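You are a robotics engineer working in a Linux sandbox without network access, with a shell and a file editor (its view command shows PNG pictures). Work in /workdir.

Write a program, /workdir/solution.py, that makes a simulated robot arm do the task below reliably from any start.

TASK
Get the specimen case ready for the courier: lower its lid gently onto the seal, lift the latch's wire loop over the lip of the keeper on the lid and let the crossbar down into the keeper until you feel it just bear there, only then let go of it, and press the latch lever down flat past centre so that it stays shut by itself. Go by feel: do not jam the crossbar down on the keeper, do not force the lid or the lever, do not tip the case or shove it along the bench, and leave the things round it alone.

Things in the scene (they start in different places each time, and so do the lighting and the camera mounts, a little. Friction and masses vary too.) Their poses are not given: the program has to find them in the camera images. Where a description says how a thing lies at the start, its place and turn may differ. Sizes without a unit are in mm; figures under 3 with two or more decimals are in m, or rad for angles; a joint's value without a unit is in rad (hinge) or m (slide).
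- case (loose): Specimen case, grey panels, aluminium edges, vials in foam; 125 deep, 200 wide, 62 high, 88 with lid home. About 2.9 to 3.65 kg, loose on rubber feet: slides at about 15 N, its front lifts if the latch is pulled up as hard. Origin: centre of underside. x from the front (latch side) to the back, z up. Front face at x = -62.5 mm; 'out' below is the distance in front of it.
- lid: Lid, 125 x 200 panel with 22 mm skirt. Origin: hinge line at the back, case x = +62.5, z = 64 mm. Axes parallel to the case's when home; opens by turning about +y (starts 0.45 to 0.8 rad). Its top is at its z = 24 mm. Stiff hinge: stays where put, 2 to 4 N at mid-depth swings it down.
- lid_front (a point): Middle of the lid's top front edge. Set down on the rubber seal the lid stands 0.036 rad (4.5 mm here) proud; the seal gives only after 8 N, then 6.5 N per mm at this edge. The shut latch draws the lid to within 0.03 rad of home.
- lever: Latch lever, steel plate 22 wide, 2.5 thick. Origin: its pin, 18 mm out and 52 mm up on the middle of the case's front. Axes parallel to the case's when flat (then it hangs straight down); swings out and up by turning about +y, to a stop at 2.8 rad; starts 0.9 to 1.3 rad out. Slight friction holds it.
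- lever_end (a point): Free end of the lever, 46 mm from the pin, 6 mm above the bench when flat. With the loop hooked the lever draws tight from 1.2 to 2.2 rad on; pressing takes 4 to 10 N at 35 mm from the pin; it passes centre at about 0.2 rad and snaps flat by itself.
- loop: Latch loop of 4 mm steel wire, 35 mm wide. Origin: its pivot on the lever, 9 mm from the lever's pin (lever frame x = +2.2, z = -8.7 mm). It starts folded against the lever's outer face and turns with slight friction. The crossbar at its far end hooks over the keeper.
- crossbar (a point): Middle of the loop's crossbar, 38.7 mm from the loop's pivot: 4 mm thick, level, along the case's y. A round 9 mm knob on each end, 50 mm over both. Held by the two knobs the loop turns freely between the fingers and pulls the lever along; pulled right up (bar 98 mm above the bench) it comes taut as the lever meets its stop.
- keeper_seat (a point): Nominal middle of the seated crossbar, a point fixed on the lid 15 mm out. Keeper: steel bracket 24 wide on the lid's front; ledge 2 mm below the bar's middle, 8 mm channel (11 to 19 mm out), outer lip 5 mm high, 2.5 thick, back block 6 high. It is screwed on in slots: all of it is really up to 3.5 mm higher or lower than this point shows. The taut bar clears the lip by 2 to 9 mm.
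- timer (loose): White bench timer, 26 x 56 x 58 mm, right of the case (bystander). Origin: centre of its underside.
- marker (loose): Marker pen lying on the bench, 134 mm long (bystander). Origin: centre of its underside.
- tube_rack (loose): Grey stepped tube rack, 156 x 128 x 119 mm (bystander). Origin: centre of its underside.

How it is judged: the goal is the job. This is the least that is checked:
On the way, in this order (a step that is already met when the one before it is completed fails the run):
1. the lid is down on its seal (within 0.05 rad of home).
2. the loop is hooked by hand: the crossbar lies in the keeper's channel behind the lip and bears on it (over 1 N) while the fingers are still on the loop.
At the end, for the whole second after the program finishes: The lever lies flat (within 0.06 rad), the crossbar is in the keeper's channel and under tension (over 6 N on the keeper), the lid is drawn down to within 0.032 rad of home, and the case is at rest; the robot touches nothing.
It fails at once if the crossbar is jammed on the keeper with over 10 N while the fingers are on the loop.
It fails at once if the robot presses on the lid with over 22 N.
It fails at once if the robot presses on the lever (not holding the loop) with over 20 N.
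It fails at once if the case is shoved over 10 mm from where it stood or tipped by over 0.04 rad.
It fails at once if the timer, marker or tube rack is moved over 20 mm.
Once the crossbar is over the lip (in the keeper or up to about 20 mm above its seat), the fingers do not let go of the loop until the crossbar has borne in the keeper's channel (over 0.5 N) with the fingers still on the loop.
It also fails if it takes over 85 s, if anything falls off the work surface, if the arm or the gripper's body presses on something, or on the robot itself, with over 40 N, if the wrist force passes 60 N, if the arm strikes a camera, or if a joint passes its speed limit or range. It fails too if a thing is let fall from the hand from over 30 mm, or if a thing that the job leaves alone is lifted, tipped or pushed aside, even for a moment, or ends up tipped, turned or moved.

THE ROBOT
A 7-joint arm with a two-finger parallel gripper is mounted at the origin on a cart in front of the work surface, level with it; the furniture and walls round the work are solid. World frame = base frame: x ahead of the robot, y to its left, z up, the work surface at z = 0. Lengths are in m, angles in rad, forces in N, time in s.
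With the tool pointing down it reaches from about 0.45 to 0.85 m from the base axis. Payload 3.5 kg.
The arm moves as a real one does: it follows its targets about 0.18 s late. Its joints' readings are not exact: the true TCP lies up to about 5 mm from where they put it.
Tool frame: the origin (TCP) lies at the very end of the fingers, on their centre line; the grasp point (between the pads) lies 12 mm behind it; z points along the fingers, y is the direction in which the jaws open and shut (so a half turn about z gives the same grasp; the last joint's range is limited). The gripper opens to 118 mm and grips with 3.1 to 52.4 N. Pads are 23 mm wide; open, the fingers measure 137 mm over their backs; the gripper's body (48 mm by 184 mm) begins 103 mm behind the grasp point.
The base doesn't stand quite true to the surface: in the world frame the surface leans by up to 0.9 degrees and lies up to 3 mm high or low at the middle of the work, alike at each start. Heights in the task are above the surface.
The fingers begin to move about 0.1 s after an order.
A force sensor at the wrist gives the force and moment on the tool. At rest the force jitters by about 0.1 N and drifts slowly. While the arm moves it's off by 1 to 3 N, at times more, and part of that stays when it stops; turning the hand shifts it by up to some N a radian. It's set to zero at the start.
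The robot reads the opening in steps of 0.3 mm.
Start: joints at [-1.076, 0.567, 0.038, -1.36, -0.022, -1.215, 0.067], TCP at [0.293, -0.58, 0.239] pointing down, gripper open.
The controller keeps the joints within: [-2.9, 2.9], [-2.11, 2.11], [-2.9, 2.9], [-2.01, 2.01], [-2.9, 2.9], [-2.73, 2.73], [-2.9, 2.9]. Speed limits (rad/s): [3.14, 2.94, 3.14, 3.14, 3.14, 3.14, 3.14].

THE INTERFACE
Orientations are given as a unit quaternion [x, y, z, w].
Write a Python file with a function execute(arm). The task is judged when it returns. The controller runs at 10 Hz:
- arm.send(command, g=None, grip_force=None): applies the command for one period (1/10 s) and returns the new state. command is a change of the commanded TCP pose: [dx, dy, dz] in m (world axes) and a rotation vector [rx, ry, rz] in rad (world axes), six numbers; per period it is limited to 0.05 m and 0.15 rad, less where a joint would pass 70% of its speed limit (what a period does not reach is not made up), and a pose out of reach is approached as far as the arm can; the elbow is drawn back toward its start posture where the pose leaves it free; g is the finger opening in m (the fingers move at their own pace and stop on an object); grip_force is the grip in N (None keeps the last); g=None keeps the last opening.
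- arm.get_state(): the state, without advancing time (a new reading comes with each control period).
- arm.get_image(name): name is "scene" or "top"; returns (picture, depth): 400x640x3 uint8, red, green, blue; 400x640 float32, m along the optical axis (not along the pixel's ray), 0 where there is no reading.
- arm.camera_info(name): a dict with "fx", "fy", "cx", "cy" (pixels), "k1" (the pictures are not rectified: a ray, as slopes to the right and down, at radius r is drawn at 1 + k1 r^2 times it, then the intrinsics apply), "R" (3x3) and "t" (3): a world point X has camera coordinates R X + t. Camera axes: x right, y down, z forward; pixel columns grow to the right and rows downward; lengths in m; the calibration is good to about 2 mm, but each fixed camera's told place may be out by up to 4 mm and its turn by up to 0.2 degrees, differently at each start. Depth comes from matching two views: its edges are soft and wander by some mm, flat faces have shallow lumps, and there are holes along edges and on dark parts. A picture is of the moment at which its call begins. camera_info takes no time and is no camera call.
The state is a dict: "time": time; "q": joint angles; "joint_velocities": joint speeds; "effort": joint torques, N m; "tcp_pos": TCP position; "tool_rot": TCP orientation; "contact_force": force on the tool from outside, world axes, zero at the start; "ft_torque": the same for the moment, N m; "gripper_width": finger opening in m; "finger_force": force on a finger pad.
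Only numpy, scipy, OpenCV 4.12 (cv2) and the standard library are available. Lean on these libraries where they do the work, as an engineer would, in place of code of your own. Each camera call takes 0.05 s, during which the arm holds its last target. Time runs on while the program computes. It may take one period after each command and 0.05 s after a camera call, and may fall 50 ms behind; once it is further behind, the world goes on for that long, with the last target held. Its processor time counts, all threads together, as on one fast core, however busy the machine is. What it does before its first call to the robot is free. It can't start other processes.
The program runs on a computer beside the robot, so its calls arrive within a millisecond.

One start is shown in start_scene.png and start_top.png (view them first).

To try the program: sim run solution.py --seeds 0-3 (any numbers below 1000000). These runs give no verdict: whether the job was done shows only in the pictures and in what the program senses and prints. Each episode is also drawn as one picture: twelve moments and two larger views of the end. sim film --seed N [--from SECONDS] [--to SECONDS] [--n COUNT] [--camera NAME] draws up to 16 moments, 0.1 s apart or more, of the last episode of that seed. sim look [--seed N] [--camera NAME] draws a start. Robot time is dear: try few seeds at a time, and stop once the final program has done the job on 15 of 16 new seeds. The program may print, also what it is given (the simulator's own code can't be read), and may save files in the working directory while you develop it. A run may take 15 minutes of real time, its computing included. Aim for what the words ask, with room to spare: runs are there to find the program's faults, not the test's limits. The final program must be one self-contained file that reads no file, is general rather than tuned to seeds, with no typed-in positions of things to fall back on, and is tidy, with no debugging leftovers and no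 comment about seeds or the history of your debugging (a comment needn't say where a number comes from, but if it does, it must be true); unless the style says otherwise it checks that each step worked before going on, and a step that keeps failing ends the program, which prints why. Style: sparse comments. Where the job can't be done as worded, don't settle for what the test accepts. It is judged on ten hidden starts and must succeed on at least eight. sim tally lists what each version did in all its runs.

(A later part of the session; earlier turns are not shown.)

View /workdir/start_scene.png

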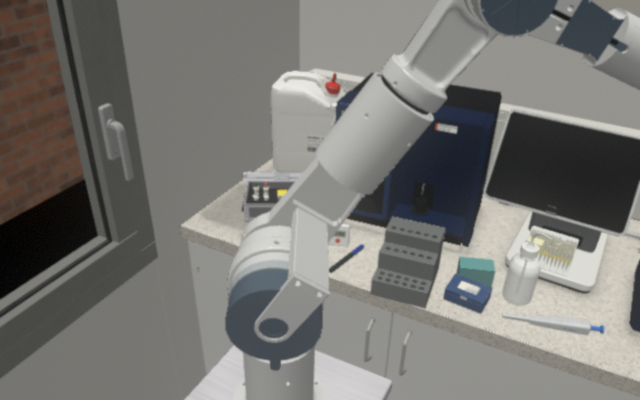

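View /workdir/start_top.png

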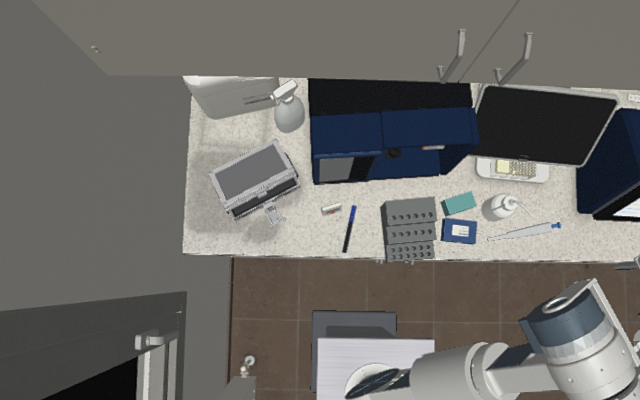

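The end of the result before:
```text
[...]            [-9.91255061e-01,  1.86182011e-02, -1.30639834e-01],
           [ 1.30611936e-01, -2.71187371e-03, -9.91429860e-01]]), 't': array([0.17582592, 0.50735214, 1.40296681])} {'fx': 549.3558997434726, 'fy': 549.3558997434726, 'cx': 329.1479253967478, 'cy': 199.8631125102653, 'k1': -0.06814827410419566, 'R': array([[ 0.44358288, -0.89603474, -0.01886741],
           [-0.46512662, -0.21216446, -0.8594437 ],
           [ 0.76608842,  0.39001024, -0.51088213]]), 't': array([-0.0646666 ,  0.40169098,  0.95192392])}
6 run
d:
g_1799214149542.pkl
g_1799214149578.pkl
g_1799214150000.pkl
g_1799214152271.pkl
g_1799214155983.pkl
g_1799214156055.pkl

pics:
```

```bash
cd /workdir; ls -la . pics; cat > v.py <<'E'
import numpy as np,pickle,glob,cv2
fs=sorted(glob.glob('d/g_*'))
rows=[];rows2=[]
for f in fs:
    o=pickle.load(open(f,'rb'))
    print(f,o['top_i']['t'],-o['top_i']['R'].T@o['top_i']['t'],-o['scene_i']['R'].T@o['scene_i']['t'])
    im=o['top'][0][0][100:270,170:370,::-1]
    rows.append(cv2.resize(im,None,fx=3,fy=3,interpolation=cv2.INTER_CUBIC))
    d=o['top'][0][1][100:270,170:370]
    dd=cv2.applyColorMap(np.clip((1.52-d)/0.28*255,0,255).astype('uint8'),cv2.COLORMAP_TURBO);dd[d==0]=0
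    rows2.append(cv2.resize(dd,None,fx=3,fy=3,interpolation=cv2.INTER_NEAREST))
cv2.imwrite('a.png',np.vstack([np.hstack(rows[:3]),np.hstack(rows[3:])]))
cv2.imwrite('b.png',np.vstack([np.hstack(rows2[:3]),np.hstack(rows2[3:])]))
E
python3 v.py
```

View /workdir/a.png

View /workdir/b.png

```text
.:
total 668
drwxr-xr-x  4 agent agent   4096 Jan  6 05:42 .
drwxr-xr-x 23 root  root    4096 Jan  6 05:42 ..
drwxr-xr-x  2 agent agent   4096 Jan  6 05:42 d
-rw-r--r--  1 agent agent    312 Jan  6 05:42 grab.py
drwxr-xr-x  2 agent agent   4096 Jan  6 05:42 pics
-rw-r--r--  1 agent agent 311642 Jan  1  1970 start_scene.png
-rw-r--r--  1 agent agent 347332 Jan  1  1970 start_top.png

pics:
total 8
drwxr-xr-x 2 agent agent 4096 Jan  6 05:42 .
drwxr-xr-x 4 agent agent 4096 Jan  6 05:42 ..
d/g_1799214149542.pkl [0.17722365 0.49640935 1.40522632] [0.34865662 0.16362663 1.45057105] [-0.51275508 -0.36144819  0.84167234]
d/g_1799214149578.pkl [0.17958826 0.51886993 1.37872154] [0.34613847 0.18221513 1.43155051] [-0.51783856 -0.37074258  0.82703593]
d/g_1799214150000.pkl [0.17057822 0.48260443 1.38903891] [0.34834739 0.17077328 1.42860899] [-0.50246985 -0.35294764  0.83142837]
d/g_1799214152271.pkl [0.18399478 0.49624261 1.40578198] [0.33324037 0.1641712  1.45544923] [-0.52171419 -0.37266748  0.83766389]
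d/g_1799214155983.pkl [0.17582592 0.50735214 1.40296681] [0.32297896 0.17015348 1.45717851] [-0.51373572 -0.34397905  0.83033161]
d/g_1799214156055.pkl [0.17698634 0.5201637  1.37218394] [0.34978504 0.17026485 1.42598861] [-0.50644504 -0.34939173  0.85110356]
```

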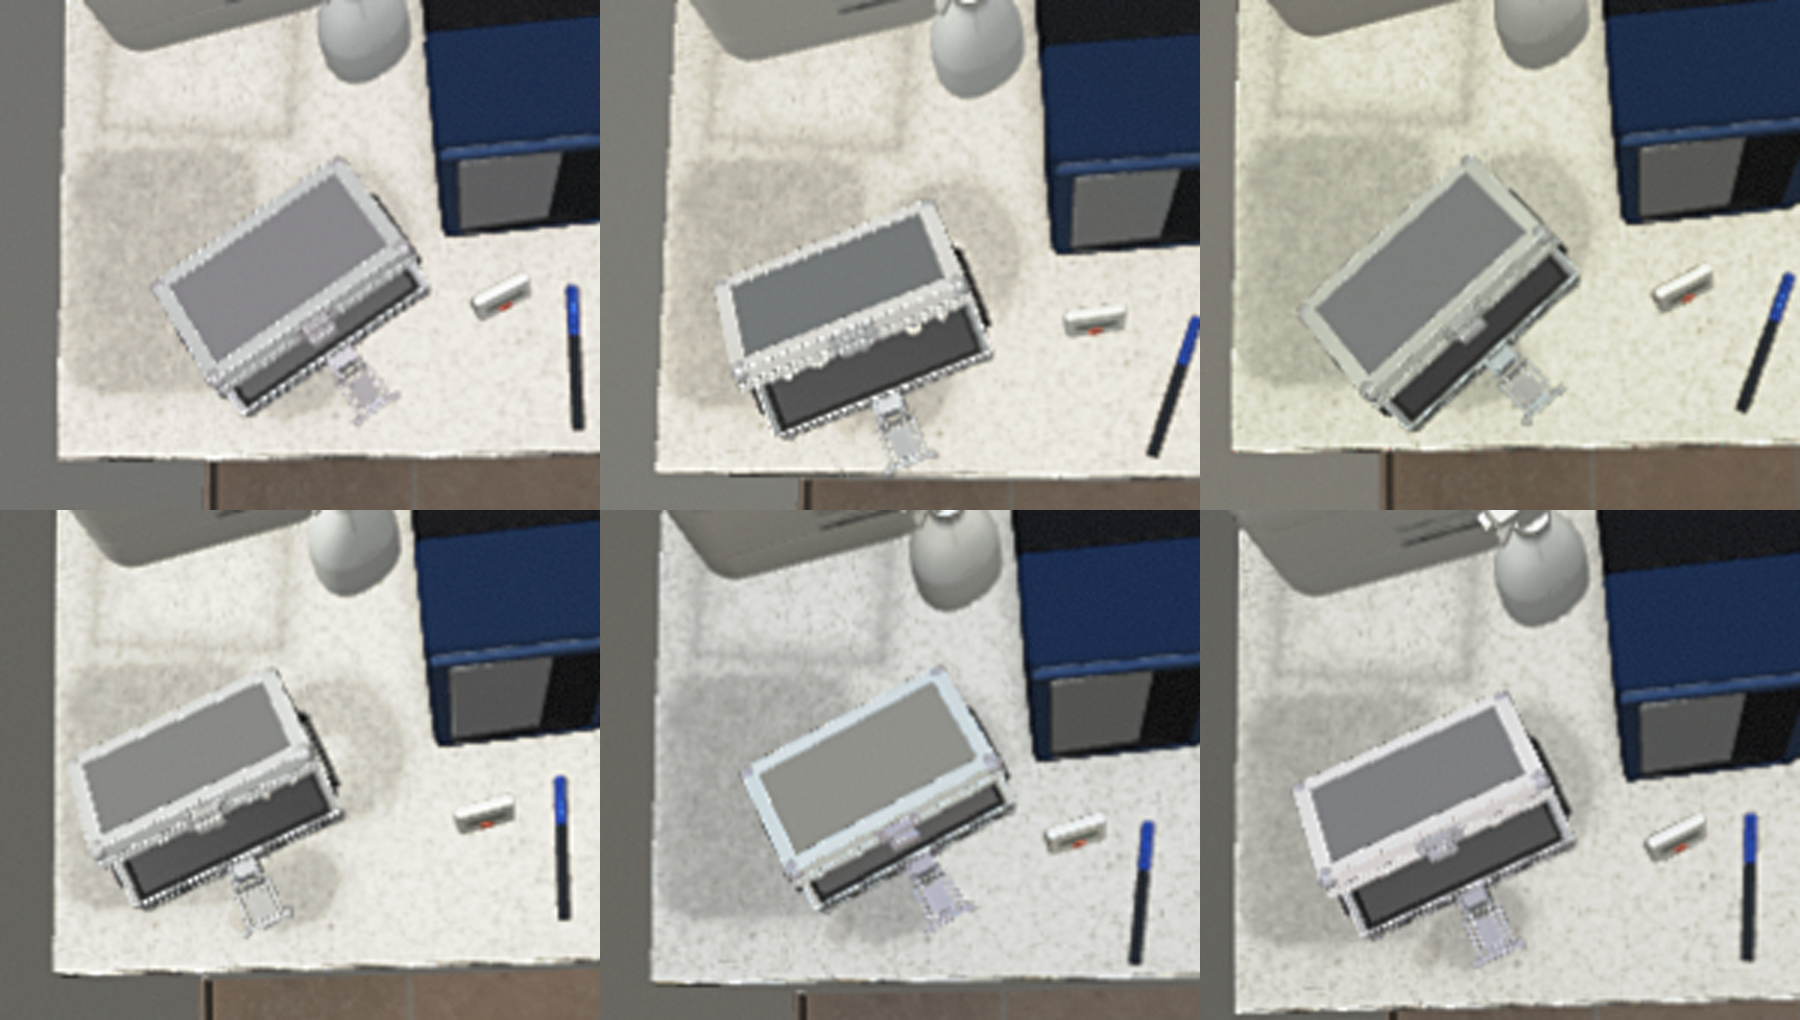

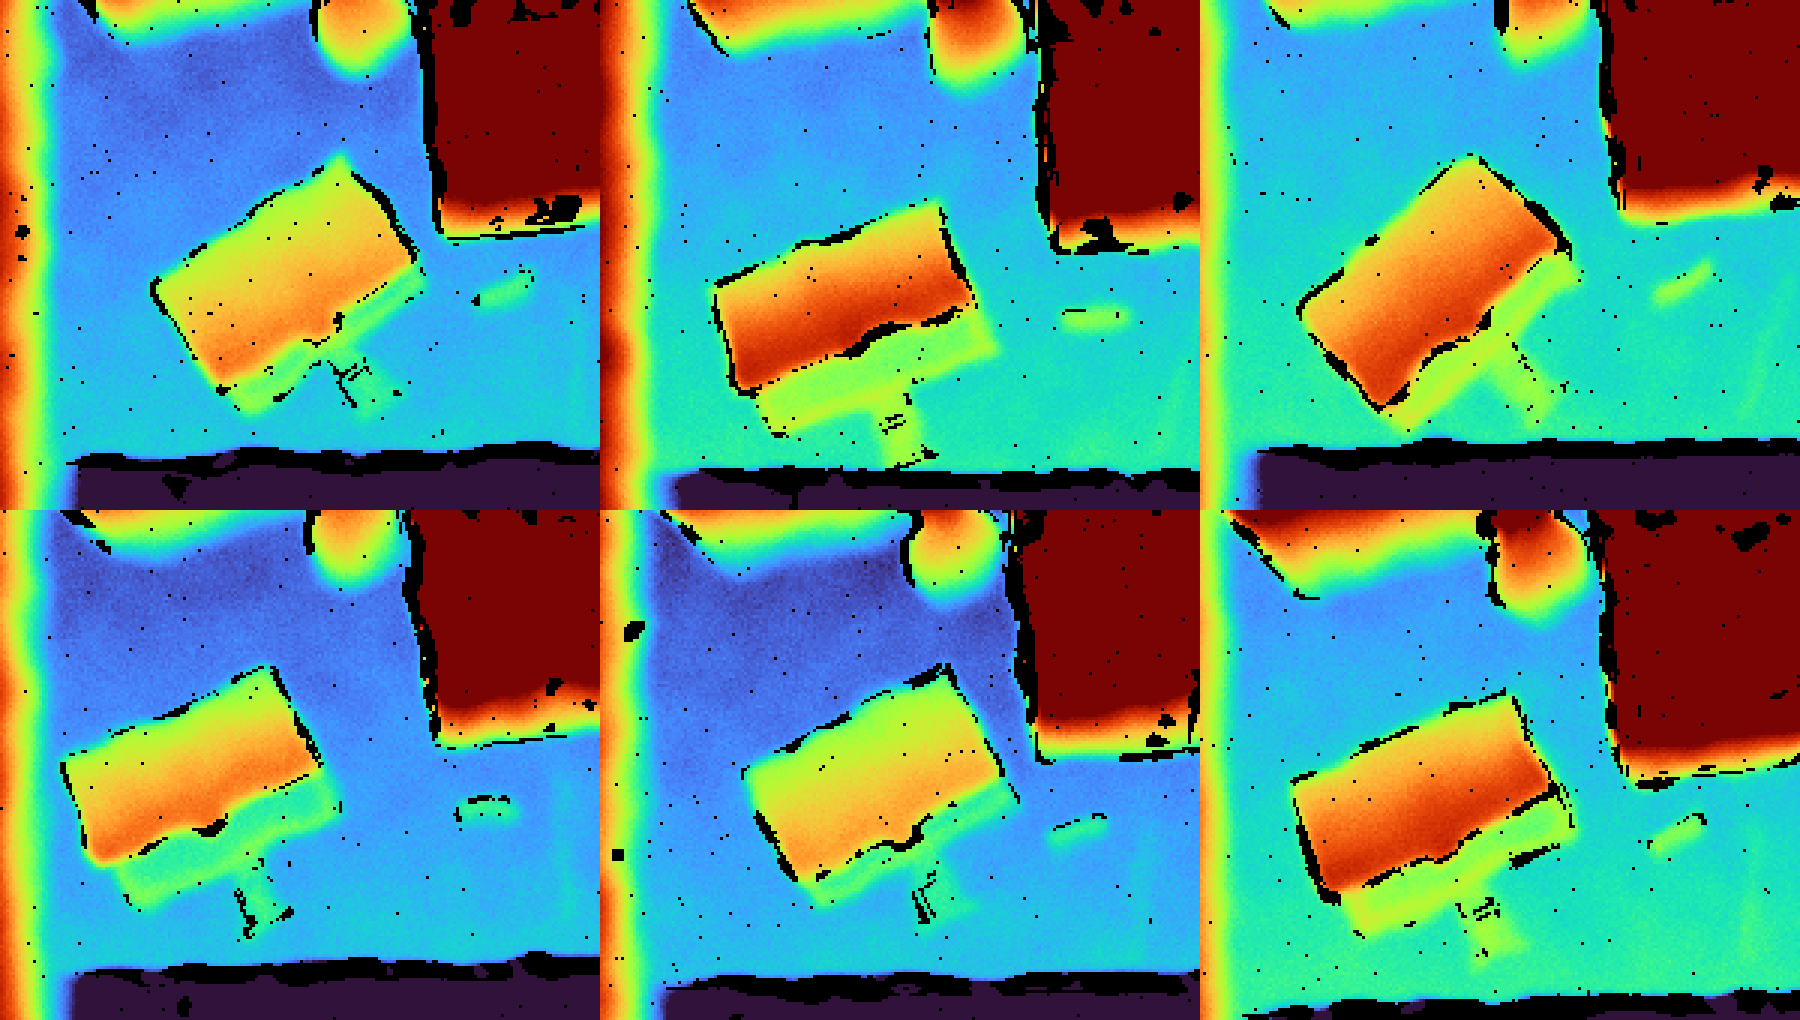

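```bash
cd /workdir; cat > cam.py <<'E'
import numpy as np,cv2
def rays(i):
    v,u=np.mgrid[:400,:640]
    xd=np.stack([(u-i['cx'])/i['fx'],(v-i['cy'])/i['fy']],-1);x=xd.copy()
    for _ in range(8): x=xd/(1+i['k1']*(x**2).sum(-1,keepdims=True))
    return np.dstack([x,np.ones((400,640))])
def cloud(i,d): return (rays(i)*d[...,None]-i['t'])@i['R']
def proj(i,P):
    c=P@i['R'].T+i['t'];x=c[...,:2]/c[...,2:];x=x*(1+i['k1']*(x**2).sum(-1,keepdims=True))
    return x*[i['fx'],i['fy']]+[i['cx'],i['cy']]
E
cat > v2.py <<'E'
import numpy as np,pickle,glob,cv2
from cam import *
fs=sorted(glob.glob('d/g_*'))
o=pickle.load(open(fs[1],'rb'))
print('frame diff',np.std((o['top'][0][1]-o['top'][1][1])[(o['top'][0][1]>0)&(o['top'][1][1]>0)&(abs(o['top'][0][1]-o['top'][1][1])<.03)]),np.std(o['top'][0][0].astype(float)-o['top'][1][0]))
H=np.full((500,700),-1.0)
for n in('top','scene'):
    d=o[n][0][1];P=cloud(o[n+'_i'],d)[d>0]
    r=((1.2-P[:,0])/.002).astype(int);c=((0.9-P[:,1])/.002).astype(int)
    k=(r>=0)&(r<500)&(c>=0)&(c<700)
    np.maximum.at(H,(r[k],c[k]),P[k,2])
H=cv2.dilate(H,np.ones((2,2)))
im=cv2.applyColorMap(np.clip((H+.05)/.8*255,0,255).astype('uint8'),cv2.COLORMAP_TURBO);im[H==-1]=0
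im=cv2.resize(im,None,fx=2,fy=2,interpolation=0)
for x in np.arange(.2,1.2,.1):
    r=int((1.2-x)*1000);cv2.line(im,(0,r),(1400,r),(255,255,255));cv2.putText(im,'%.1f'%x,(0,r),0,.6,(255,255,255))
for y in np.arange(-.5,.9,.1):
    r=int((.9-y)*1000);cv2.line(im,(r,0),(r,1000),(255,255,255));cv2.putText(im,'%.1f'%y,(r,20),0,.6,(255,255,255))
cv2.imwrite('a.png',im)
P=cloud(o['top_i'],o['top'][0][1])
for uv in [(340,130),(350,100),(285,92),(290,110),(230,90),(300,50),(300,70),(150,200),(120,310),(160,340),(400,210),(560,330)]: print(uv,P[uv[1],uv[0]].round(3))
cv2.imwrite('b.png',np.vstack([np.hstack([cv2.resize(pickle.load(open(f,'rb'))['scene'][0][0][130:280,190:390,::-1],None,fx=3,fy=3,interpolation=cv2.INTER_CUBIC) for f in g]) for g in (fs[:3],fs[3:])]))
E
python3 v2.py; sim look --seed 0 --camera xx
```

View /workdir/a.png

View /workdir/b.png

```text
frame diff 0.006492346 1.417816777797321
(340, 130) [0.633 0.141 0.354]
(350, 100) [0.698 0.12  0.354]
(285, 92) [0.743 0.263 0.274]
(290, 110) [0.73  0.257 0.176]
(230, 90) [0.769 0.4   0.214]
(300, 50) [0.662 0.213 0.699]
(300, 70) [0.66  0.215 0.623]
(150, 200) [0.485 0.541 0.34 ]
(120, 310) [0.27  0.525 0.526]
(160, 340) [0.196 0.508 0.347]
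(400, 210) [ 0.491 -0.02   0.111]
(560, 330) [ 0.264 -0.132  0.746]
refused: cameras: scene, top
```

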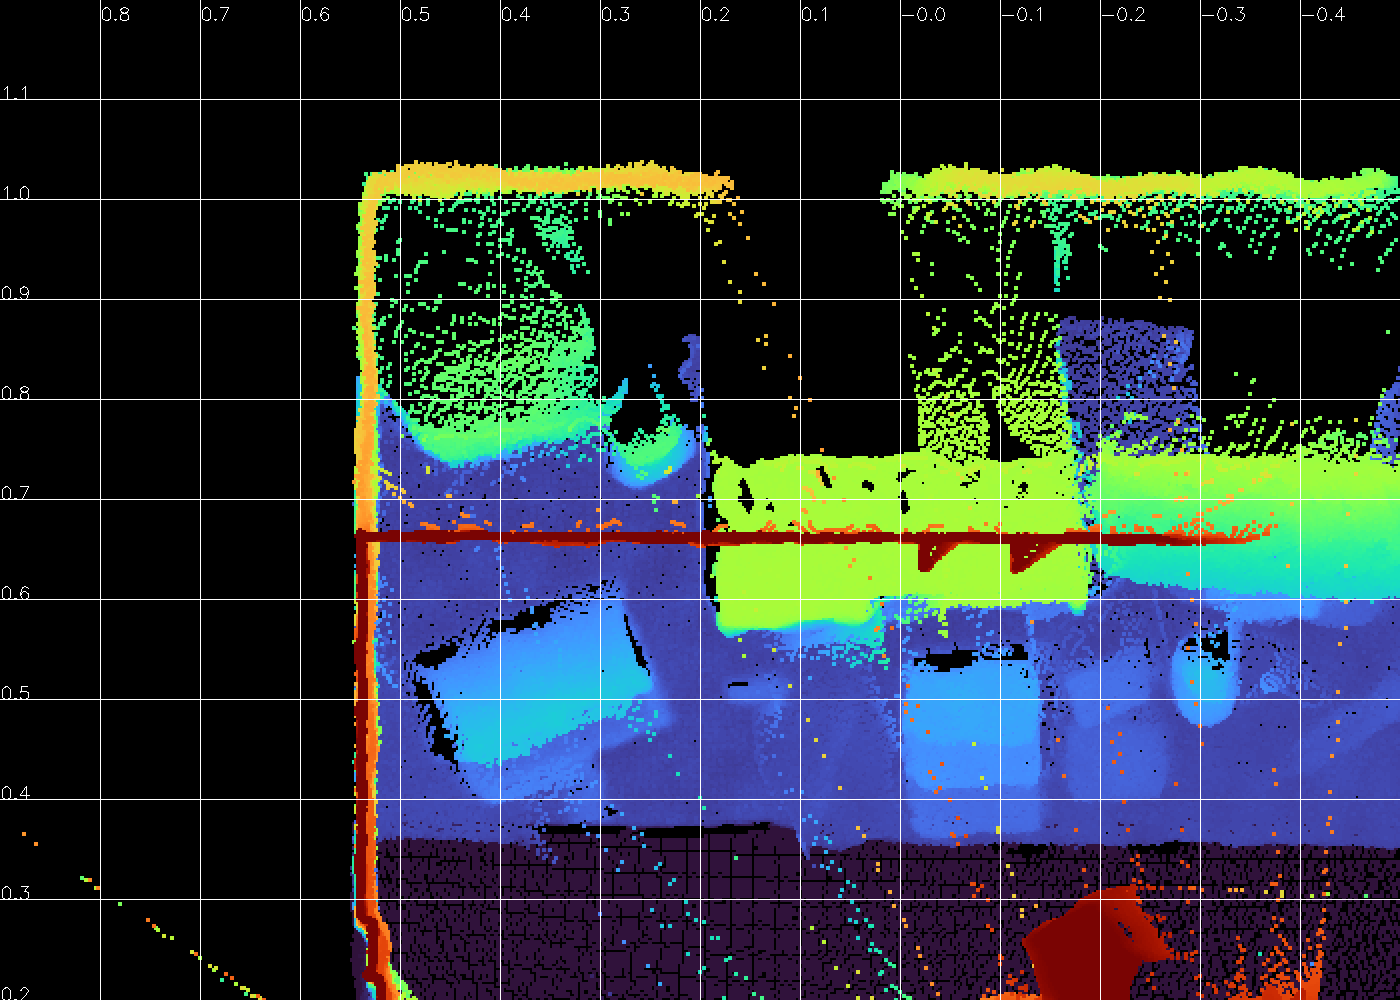

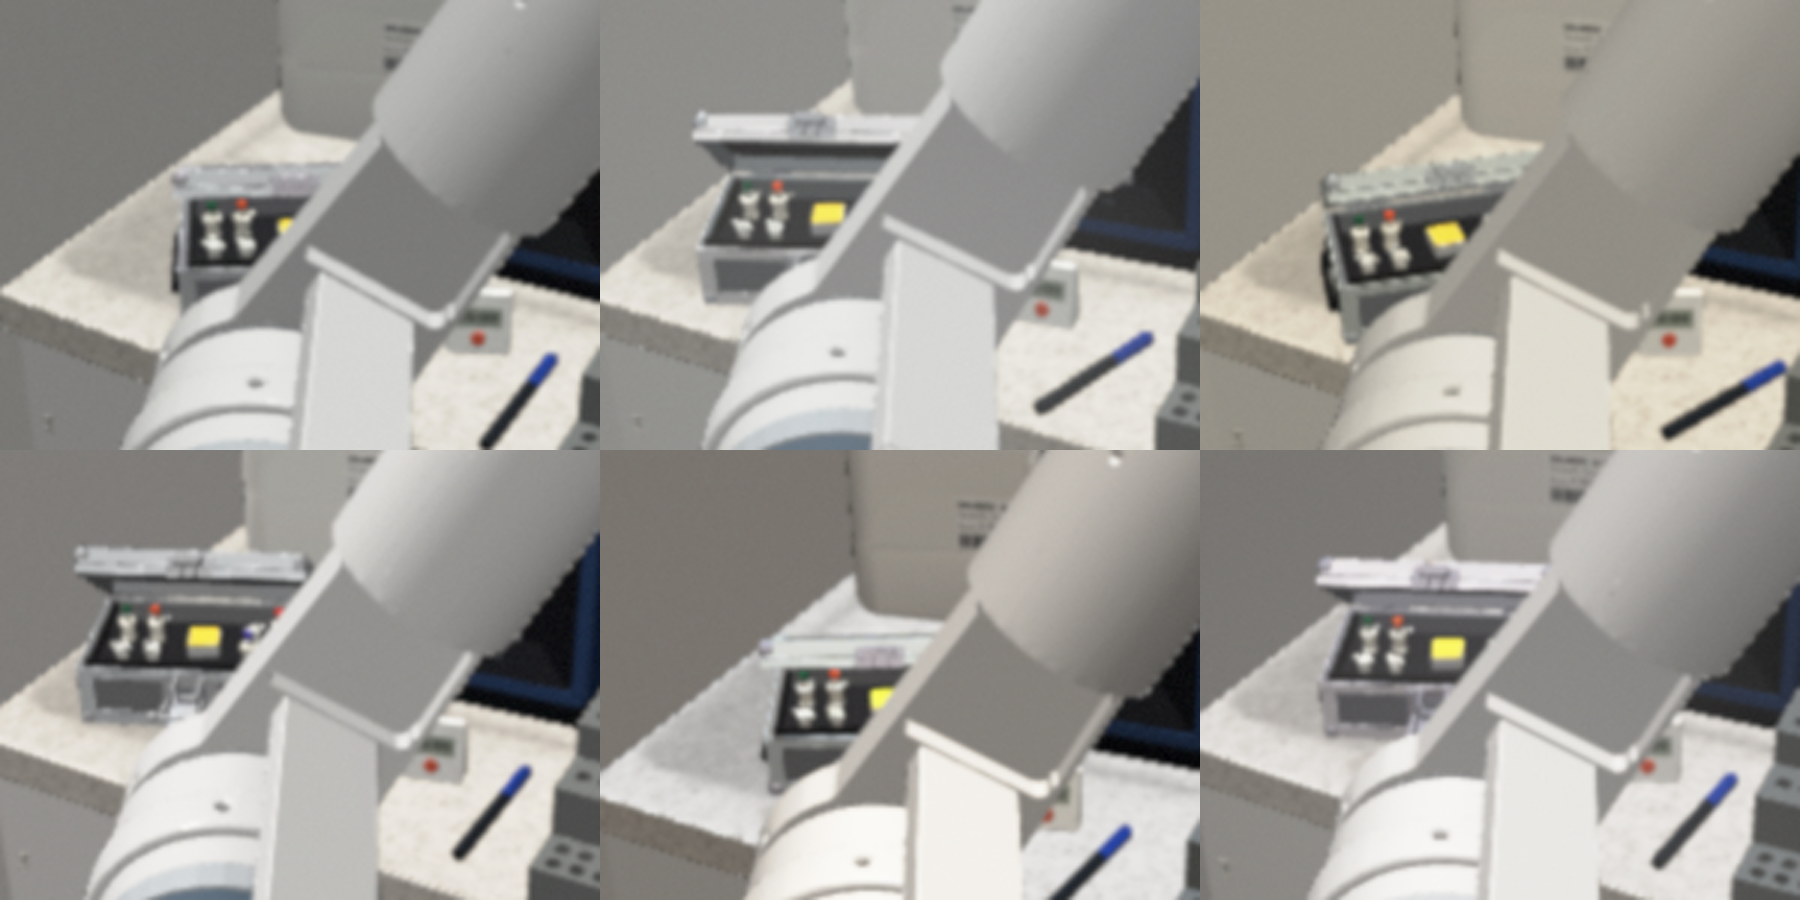

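```bash
cd /workdir; cat > per.py <<'E'
import numpy as np,pickle,glob,cv2,warnings
from scipy import ndimage
from cam import *
def fit_plane(P,tol):
    keep=np.ones(len(P),bool)
    for k in (4,2,1,1):
        c=P[keep].mean(0); n=np.linalg.eigh(np.cov(P[keep].T))[1][:,0]; n=n*np.sign(n[2])
        keep=abs((P-c)@n)<k*tol
    return c,n
out=[];out2=[]
for f in sorted(glob.glob('d/g_*')):
    o=pickle.load(open(f,'rb'));i=o['top_i']
    D=np.array([x[1] for x in o['top']]);cnt=(D>0).sum(0);d=D.sum(0)/np.maximum(cnt,1)
    ok=(cnt>=2)&((D.max(0)-d)<.03)
    rgb=np.mean([x[0] for x in o['top']],0).astype('float32')
    P=cloud(i,d)
    bc,bn=fit_plane(P[ok&(abs(P[...,2])<.02)],.004)
    H=(P-bc)@bn
    m=ok&(H>.075)&(H<.21)
    m=cv2.morphologyEx(cv2.morphologyEx(m.astype('uint8'),cv2.MORPH_CLOSE,np.ones((3,3))),cv2.MORPH_OPEN,np.ones((7,7)))
    lab,n=ndimage.label(m)
    for k in range(1,n+1):
        mk=ndimage.binary_erosion(lab==k,iterations=3)&ok
        if mk.sum()<800: continue
        c,nn=fit_plane(P[mk],.004)
        r=(P[mk]-c)@nn
        ey=np.cross(bn,nn);ey/=np.linalg.norm(ey);ex=np.cross(ey,nn)
        q=(P[(lab==k)&ok]-c)@np.c_[ex,ey]
        print(k,mk.sum(),c.round(3),'tilt %.3f'%np.arccos(nn@bn),'rms %.4f'%r.std(),np.ptp(q,axis=0).round(3),'yaw %.1f'%np.degrees(np.arctan2(ex[1],ex[0])))
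        if mk.sum()>1400 and r.std()<.005 and .3<np.arccos(nn@bn)<.95:
            g=np.mgrid[-90:90:.5,-130:130:.5]/1000
            uv=proj(i,c+g[0][...,None]*ex+g[1][...,None]*ey).astype('float32')
            im=cv2.remap(rgb,uv[...,0],uv[...,1],cv2.INTER_CUBIC)
            out.append(np.clip(im,0,255).astype('uint8')[...,::-1])
    print('bench',bc.round(4),bn.round(4))
    out2.append(cv2.resize(cv2.applyColorMap(np.clip(H[100:270,170:470]/.02*128+128,0,255).astype('uint8'),cv2.COLORMAP_TURBO),None,fx=2,fy=2))
cv2.imwrite('a.png',np.vstack([np.hstack(out[:3]),np.hstack(out[3:6])]))
cv2.imwrite('b.png',np.vstack([np.hstack(out2[:3]),np.hstack(out2[3:6])]))
E
python3 per.py
```

View /workdir/a.png

View /workdir/b.png

```text
1 830 [0.766 0.378 0.15 ] tilt 1.560 rms 0.0019 [0.137 0.204] yaw -170.8
2 2339 [0.575 0.537 0.148] tilt 1.554 rms 0.0053 [0.141 0.637] yaw -128.2
4 3244 [ 0.602 -0.465  0.166] tilt 0.411 rms 0.0339 [0.237 0.465] yaw -179.7
6 2756 [0.522 0.313 0.123] tilt 0.467 rms 0.0041 [0.142 0.209] yaw 31.6
9 1578 [ 0.471 -0.066  0.107] tilt 0.540 rms 0.0064 [0.11  0.131] yaw -179.6
10 876 [0.059 0.545 0.095] tilt 0.087 rms 0.0028 [0.098 0.145] yaw 102.8
bench [0.466  0.0124 0.0051] [0.0144 0.0013 0.9999]
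1 978 [0.769 0.381 0.152] tilt 1.517 rms 0.0024 [0.141 0.225] yaw -168.7
2 2285 [0.569 0.54  0.149] tilt 1.565 rms 0.0050 [0.14  0.647] yaw 151.6
4 3280 [ 0.597 -0.503  0.161] tilt 0.294 rms 0.0331 [0.24  0.437] yaw -178.1
7 2257 [0.521 0.358 0.136] tilt 0.734 rms 0.0049 [0.14  0.212] yaw 22.2
9 1651 [ 0.485 -0.065  0.108] tilt 0.516 rms 0.0057 [0.111 0.139] yaw -177.6
bench [0.4744 0.0226 0.004 ] [ 0.0133 -0.001   0.9999]
1 918 [0.764 0.383 0.149] tilt 1.571 rms 0.0018 [0.137 0.215] yaw 166.6
2 2333 [0.524 0.543 0.151] tilt 1.564 rms 0.0056 [0.142 0.649] yaw 146.2
4 3187 [ 0.587 -0.497  0.16 ] tilt 0.230 rms 0.0337 [0.239 0.445] yaw -173.3
6 2751 [0.508 0.347 0.127] tilt 0.553 rms 0.0037 [0.138 0.208] yaw 42.3
9 1612 [ 0.467 -0.068  0.109] tilt 0.517 rms 0.0059 [0.111 0.135] yaw -177.3
10 859 [0.059 0.554 0.095] tilt 0.036 rms 0.0024 [0.07 0.15] yaw 96.3
bench [0.4658 0.0215 0.0033] [ 0.0147 -0.0032  0.9999]
1 876 [0.771 0.379 0.157] tilt 1.549 rms 0.0026 [0.136 0.216] yaw -175.3
2 2239 [0.529 0.54  0.155] tilt 1.566 rms 0.0052 [0.142 0.634] yaw -166.5
4 3208 [ 0.59  -0.469  0.166] tilt 0.118 rms 0.0341 [0.4   0.329] yaw -147.0
6 2229 [0.541 0.394 0.136] tilt 0.641 rms 0.0037 [0.142 0.213] yaw 24.5
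9 1498 [ 0.488 -0.064  0.112] tilt 0.504 rms 0.0065 [0.113 0.133] yaw -178.0
bench [ 0.4688 -0.0102  0.0067] [ 0.0094 -0.0028  1.    ]
1 840 [0.765 0.377 0.153] tilt 1.565 rms 0.0023 [0.135 0.207] yaw -177.6
2 2126 [0.531 0.539 0.152] tilt 1.565 rms 0.0052 [0.139 0.64 ] yaw 152.4
4 3232 [ 0.575 -0.525  0.16 ] tilt 0.233 rms 0.0337 [0.242 0.481] yaw -177.5
7 2563 [0.541 0.32  0.124] tilt 0.469 rms 0.0039 [0.144 0.206] yaw 27.9
10 1470 [ 0.476 -0.067  0.111] tilt 0.554 rms 0.0059 [0.111 0.136] yaw 177.5
11 878 [0.07  0.552 0.096] tilt 0.024 rms 0.0030 [0.157 0.085] yaw -13.9
bench [0.4697 0.0099 0.0067] [ 1.250e-02 -5.000e-04  9.999e-01]
1 931 [0.767 0.381 0.145] tilt 1.542 rms 0.0018 [0.136 0.222] yaw -173.8
2 2406 [0.547 0.541 0.148] tilt 1.570 rms 0.0054 [0.139 0.635] yaw 167.1
4 3408 [ 0.583 -0.515  0.16 ] tilt 0.261 rms 0.0342 [0.236 0.477] yaw 174.6
6 2406 [0.541 0.358 0.131] tilt 0.650 rms 0.0045 [0.145 0.21 ] yaw 24.7
9 1632 [ 0.479 -0.05   0.106] tilt 0.485 rms 0.0058 [0.115 0.137] yaw -174.6
bench [0.457  0.0019 0.0018] [ 0.0128 -0.0024  0.9999]
```

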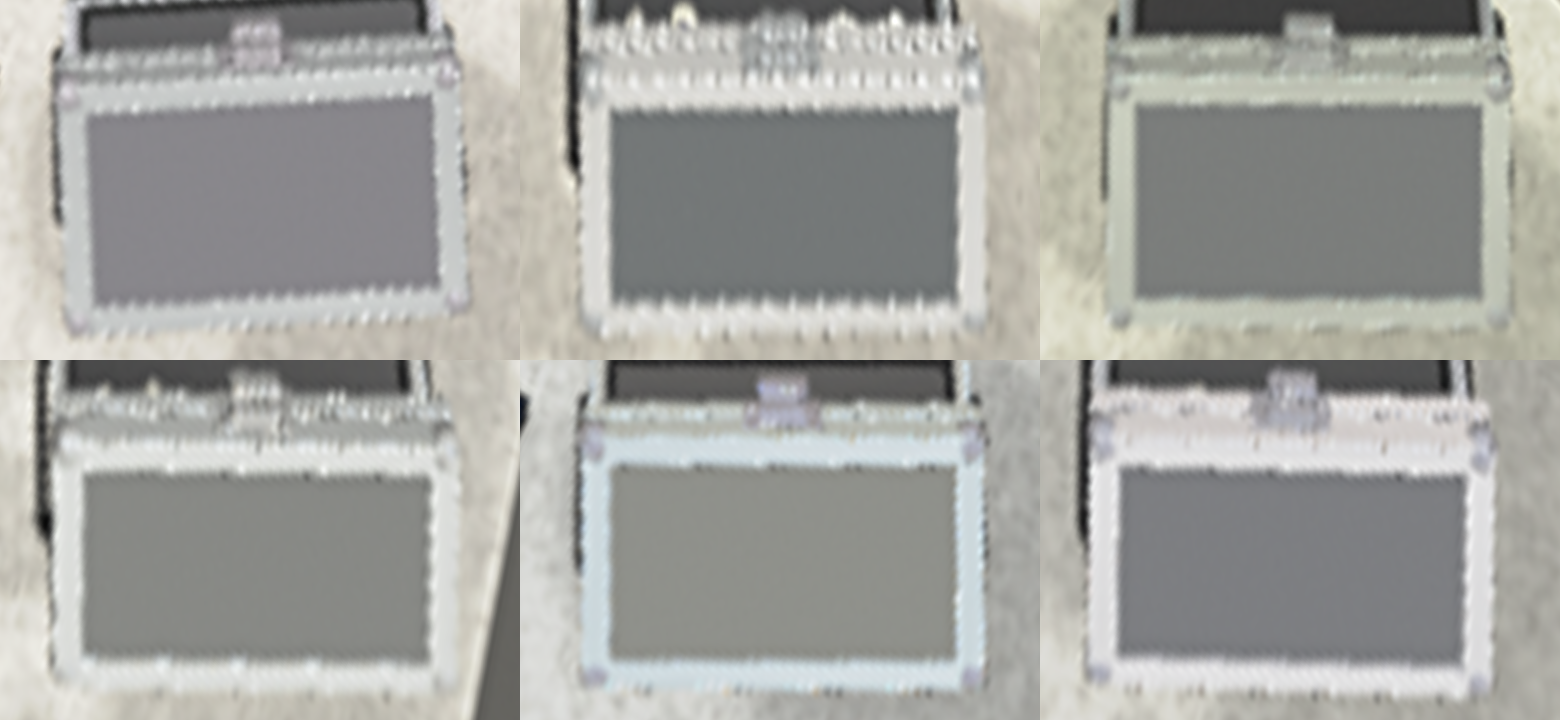

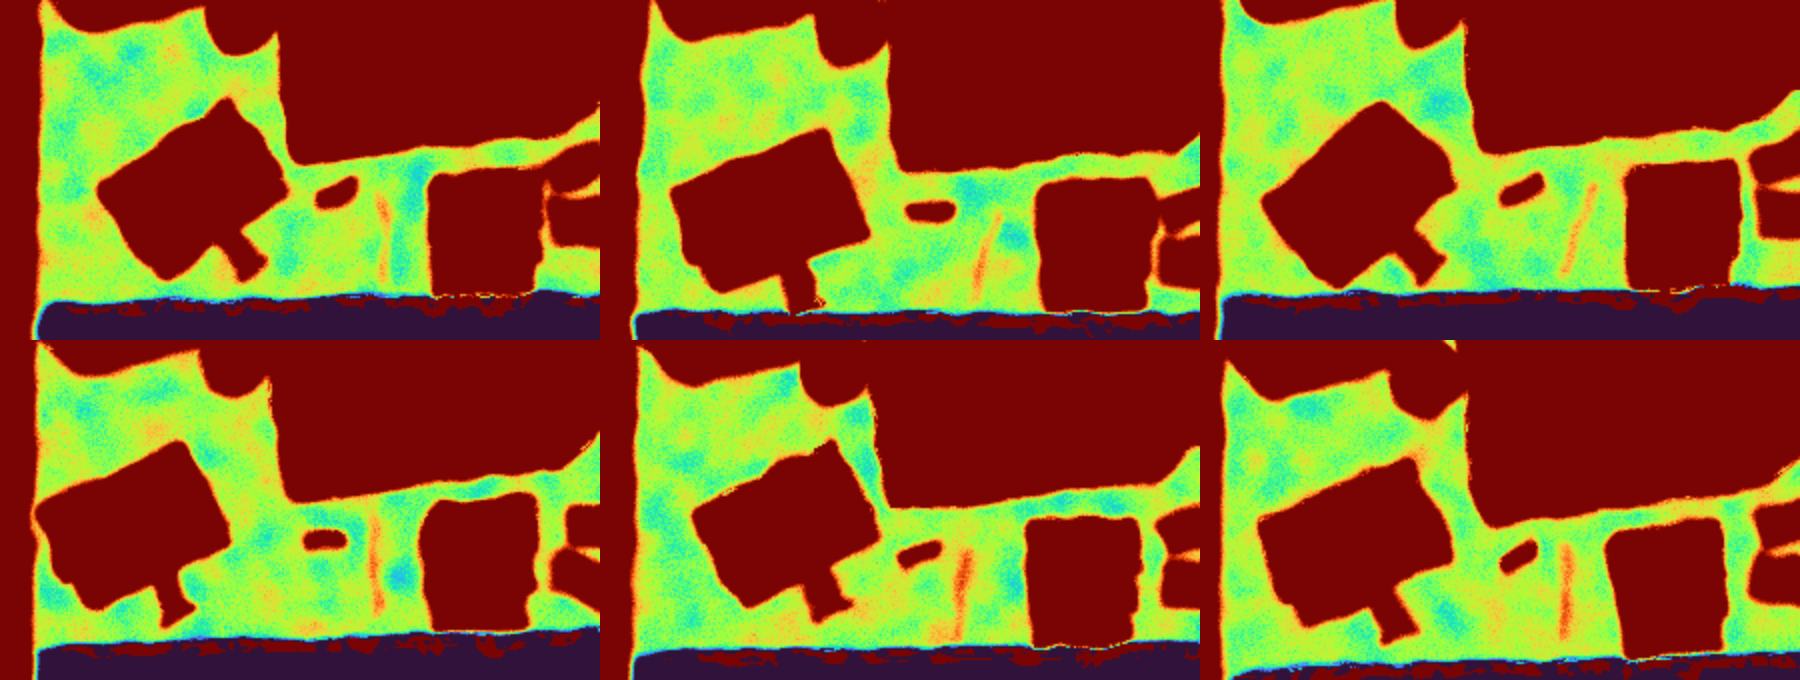

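```bash
cd /workdir; cat > p_head.py <<'E'
"""Shut the specimen case: lower the lid, hook the latch loop by feel, press the lever flat."""
import cv2
import numpy as np
from scipy import ndimage
from scipy.optimize import least_squares
from scipy.spatial.transform import Rotation

MM = 1e-3
DT = 0.1

# Latch frame, in mm: origin on the bench under the middle of the case's front face,
# x into the case, y to its left, z up.
X, Y, Z = np.eye(3)
HINGE = np.array([125.0, 0.0, 64.0])
LID_TOP = 24.0
LID_ON_SEAL = 0.036
PANEL = np.array([99.0, 174.0])
PIN = np.array([-18.0, 0.0, 52.0])
LEVER_START = (0.9, 1.3)
FOLDED_BAR = np.array([-3.3, 0.0, -47.0])


class Failure(Exception):
    pass


def about_y(angle):
    return Rotation.from_rotvec(angle * Y).as_matrix()


def on_lid(angle, point):
    return HINGE + np.asarray(point) @ about_y(angle).T


def on_lever(angle, point):
    return PIN + np.asarray(point) @ about_y(angle).T


class Frame:
    """A frame in mm, placed in the world (m)."""

    def __init__(self, origin, axes):
        self.origin, self.axes = origin, axes

    def to_world(self, p):
        return self.origin + MM * np.asarray(p) @ self.axes.T

    def to_local(self, p):
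        return (p - self.origin) @ self.axes / MM

E
cat > p_vis.py <<'E'

class View:
    """Several pictures of the top camera, averaged."""

    def __init__(self, arm, count=8):
        self.cam = arm.camera_info("top")
        shots = [arm.get_image("top") for _ in range(count)]
        self.grey = np.mean([cv2.cvtColor(s[0], cv2.COLOR_RGB2GRAY) for s in shots], 0, np.float32)
        depths = np.array([s[1] for s in shots])
        seen = (depths > 0).sum(0)
        depth = depths.sum(0) / np.maximum(seen, 1)
        self.valid = (seen >= count // 2) & (depths.max(0) - depth < 0.03)
        c = self.cam
        self.K = np.array([[c["fx"], 0, c["cx"]], [0, c["fy"], c["cy"]], [0, 0, 1]])
        self.dist = np.array([c["k1"], 0, 0, 0])
        v, u = np.indices(depth.shape, np.float32)
        slopes = cv2.undistortPoints(np.dstack([u, v]).reshape(-1, 1, 2), self.K, self.dist)
        rays = np.dstack([slopes.reshape(*depth.shape, 2), np.ones_like(depth)])
        self.points = (rays * depth[..., None] - c["t"]) @ c["R"]

    def pixels(self, points):
        c = self.cam
        uv, _ = cv2.projectPoints(points.reshape(-1, 3), cv2.Rodrigues(c["R"])[0], c["t"], self.K, self.dist)
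        return uv.reshape(*points.shape[:-1], 2)

    def brightness(self, points):
        uv = self.pixels(points)
        return ndimage.map_coordinates(self.grey, [uv[..., 1], uv[..., 0]], order=1, mode="nearest")


def fit_plane(points, tol=0.005):
    keep = np.ones(len(points), bool)
    for scale in (3, 2, 1):
        centre = points[keep].mean(0)
        normal = np.linalg.eigh(np.cov(points[keep].T))[1][:, 0]
        normal *= np.sign(normal[2])
        keep = abs((points - centre) @ normal) < scale * tol
    return centre, normal


def latch_frame(bench, x, y, yaw):
    centre, up = bench
    origin = np.array([x, y, centre[2] - (up[:2] @ ([x, y] - centre[:2])) / up[2]])
    left = np.cross(up, [np.cos(yaw), np.sin(yaw), 0])
    left /= np.linalg.norm(left)
    return Frame(origin, np.column_stack([np.cross(left, up), left, up]))


def find_panel(view, bench):
    """The lid's panel is an evenly shaded, sloping patch of known size. Gives x, y, yaw, lid angle."""
    height = (view.points - bench[0]) @ bench[1]
    even = ndimage.gaussian_gradient_magnitude(view.grey, 0.8) < 3.0
    labels, _ = ndimage.label(ndimage.binary_opening(even & (height > 0.07) & (height < 0.2), iterations=2))
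    best, best_error = None, 35.0
    for label in np.flatnonzero(np.bincount(labels.ravel())[1:] > 500) + 1:
        points = view.points[(labels == label) & view.valid]
        if len(points) < 400:
            continue
        centre, normal = fit_plane(points)
        angle = np.arccos(normal @ bench[1])
        if not 0.25 < angle < 1.0:
            continue
        left = np.cross(bench[1], normal) / np.sin(angle)
        flat = (points - centre) @ np.column_stack([np.cross(left, normal), left]) / MM
        size = np.sqrt(12) * flat.std(0)
        middle = on_lid(angle, [-62.5, 0, LID_TOP])
        error = np.linalg.norm(size - (PANEL - 15)) + abs((centre - bench[0]) @ bench[1] / MM - middle[2])
        if error < best_error:
            back = np.cross(left, bench[1])
            front = centre - MM * (middle[0] * back + middle[2] * bench[1])
            best, best_error = ([*front[:2], np.arctan2(back[1], back[0]), angle], points), error
    if best is None:
        raise Failure("the open lid is not to be seen")
    return best


def fit_lid(view, bench, pose, surface):
    """Refine the pose on the edges between the dark panel and its bright rim."""
    along = np.linspace(-0.4, 0.4, 25)
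    outward = np.repeat([X, -X, Y, -Y], len(along), 0)
    tangent = np.repeat([Y, Y, X, X], len(along), 0)
    rim = [-62.5, 0, LID_TOP] + (outward / 2 + tangent * np.tile(along, 4)[:, None]) * [*PANEL, 0]

    def place(p, points):
        return latch_frame(bench, *p[:3]).to_world(on_lid(p[3], points))

    for reach in (12.0, 7.0, 5.0):
        offsets = np.arange(-reach, reach + 0.1, 0.5)
        profiles = view.brightness(place(pose, rim[:, None] + offsets[:, None] * outward[:, None]))
        rise = ndimage.gaussian_filter1d(profiles, 3, axis=1, order=1, mode="nearest")
        found = rim + offsets[rise.argmax(1), None] * outward
        edge = view.pixels(place(pose, found))
        across = (view.pixels(place(pose, found + tangent)) - edge)[:, ::-1] * [1, -1]
        across /= np.linalg.norm(across, axis=1, keepdims=True)

        def residuals(p):
            off_edge = ((view.pixels(place(p, rim)) - edge) * across).sum(1)
            lid = (latch_frame(bench, *p[:3]).to_local(surface[::60]) - HINGE) @ about_y(p[3])
            return np.r_[off_edge, 0.05 * (lid[:, 2] - LID_TOP)]

        fit = least_squares(residuals, pose, loss="soft_l1", f_scale=0.3, x_scale=[MM, MM, 0.01, 0.01])
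        pose = fit.x
    if np.median(abs(fit.fun[:len(rim)])) > 0.7:
        raise Failure("the lid's outline does not fit")
    return pose


def fit_lever(view, frame):
    """Lever angle from the depth along its middle."""
    p = frame.to_local(view.points[view.valid]) - PIN
    p = p[(abs(p[:, 1]) < 9) & (p[:, 0] < -15) & (p[:, 0] > -36) & (abs(p[:, 2] + 12) < 30)]
    if len(p) < 10:
        raise Failure("the latch lever is not to be seen")
    return float(np.median(np.arctan2(-p[:, 0], -p[:, 2])))


def locate(arm):
    view = View(arm)
    bench = fit_plane(view.points[view.valid & (abs(view.points[..., 2]) < 0.02)][::5])
    pose = fit_lid(view, bench, *find_panel(view, bench))
    frame = latch_frame(bench, *pose[:3])
    return frame, pose[3], fit_lever(view, frame)

E
cat > tv.py <<'E'
import pickle,glob,time,sys
exec(open('p_head.py').read()+open('p_vis.py').read())
class A:
    def __init__(s,o): s.o=o;s.k=0
    def camera_info(s,n): return s.o[n+'_i']
    def get_image(s,n): s.k+=1;return s.o[n][s.k%len(s.o[n])]
out=[]
for f in sorted(glob.glob('d/g_*')):
    a=A(pickle.load(open(f,'rb')));t=time.time()
    fr,al,th=locate(a);t=time.time()-t
    v=View(a);bench = fit_plane(v.points[v.valid & (abs(v.points[..., 2]) < 0.02)][::5]);p0,_=find_panel(v,bench)
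    print(np.round(p0,4),fr.origin.round(4),'yaw %.3f lid %.3f lever %.3f t %.2f'%(np.arctan2(fr.axes[1,0],fr.axes[0,0]),al,th,t))
    g=np.mgrid[20:-85:-.2,45:-45:-.2]
    P=np.dstack([g[0],g[1],np.full_like(g[0],35)])
    uv=v.pixels(fr.to_world(P)).astype('float32')
    rgb=np.mean([x[0] for x in a.o['top']],0).astype('float32')
    im=np.clip((cv2.remap(rgb,uv[...,0],uv[...,1],cv2.INTER_CUBIC)-80)*1.45,0,255).astype('uint8')[...,::-1].copy()
    for T,col in((.9,(0,0,255)),(1.3,(255,0,0)),(th,(0,200,0))):
      for y in(-20.5,20.5):
        q=v.pixels(fr.to_world(on_lever(T,FOLDED_BAR+y*Y)))
        r,c=np.unravel_index(np.linalg.norm(uv-q,axis=2).argmin(),uv.shape[:2]);cv2.circle(im,(int(c),int(r)),3,col,-1)
    out.append(im)
cv2.imwrite('a.png',np.vstack([np.hstack(out[:3]),np.hstack(out[3:6])]))
E
python3 tv.py
```

View /workdir/a.png

```text
[0.4568 0.2771 0.5436 0.4788] [0.4597 0.2733 0.005 ] yaw 0.597 lid 0.496 lever 0.945 t 0.12
[0.4359 0.327  0.3802 0.7689] [0.4384 0.3276 0.005 ] yaw 0.383 lid 0.749 lever 1.085 t 0.08
[0.4459 0.2994 0.7304 0.5718] [0.4471 0.2995 0.0046] yaw 0.730 lid 0.572 lever 1.034 t 0.08
[0.4658 0.3589 0.4193 0.6807] [0.4669 0.3594 0.008 ] yaw 0.414 lid 0.674 lever 1.049 t 0.08
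[0.4736 0.2884 0.4699 0.4932] [0.4759 0.2878 0.007 ] yaw 0.483 lid 0.481 lever 0.970 t 0.08
[0.4647 0.3209 0.4152 0.6969] [0.4664 0.3224 0.0027] yaw 0.407 lid 0.677 lever 0.999 t 0.08
```

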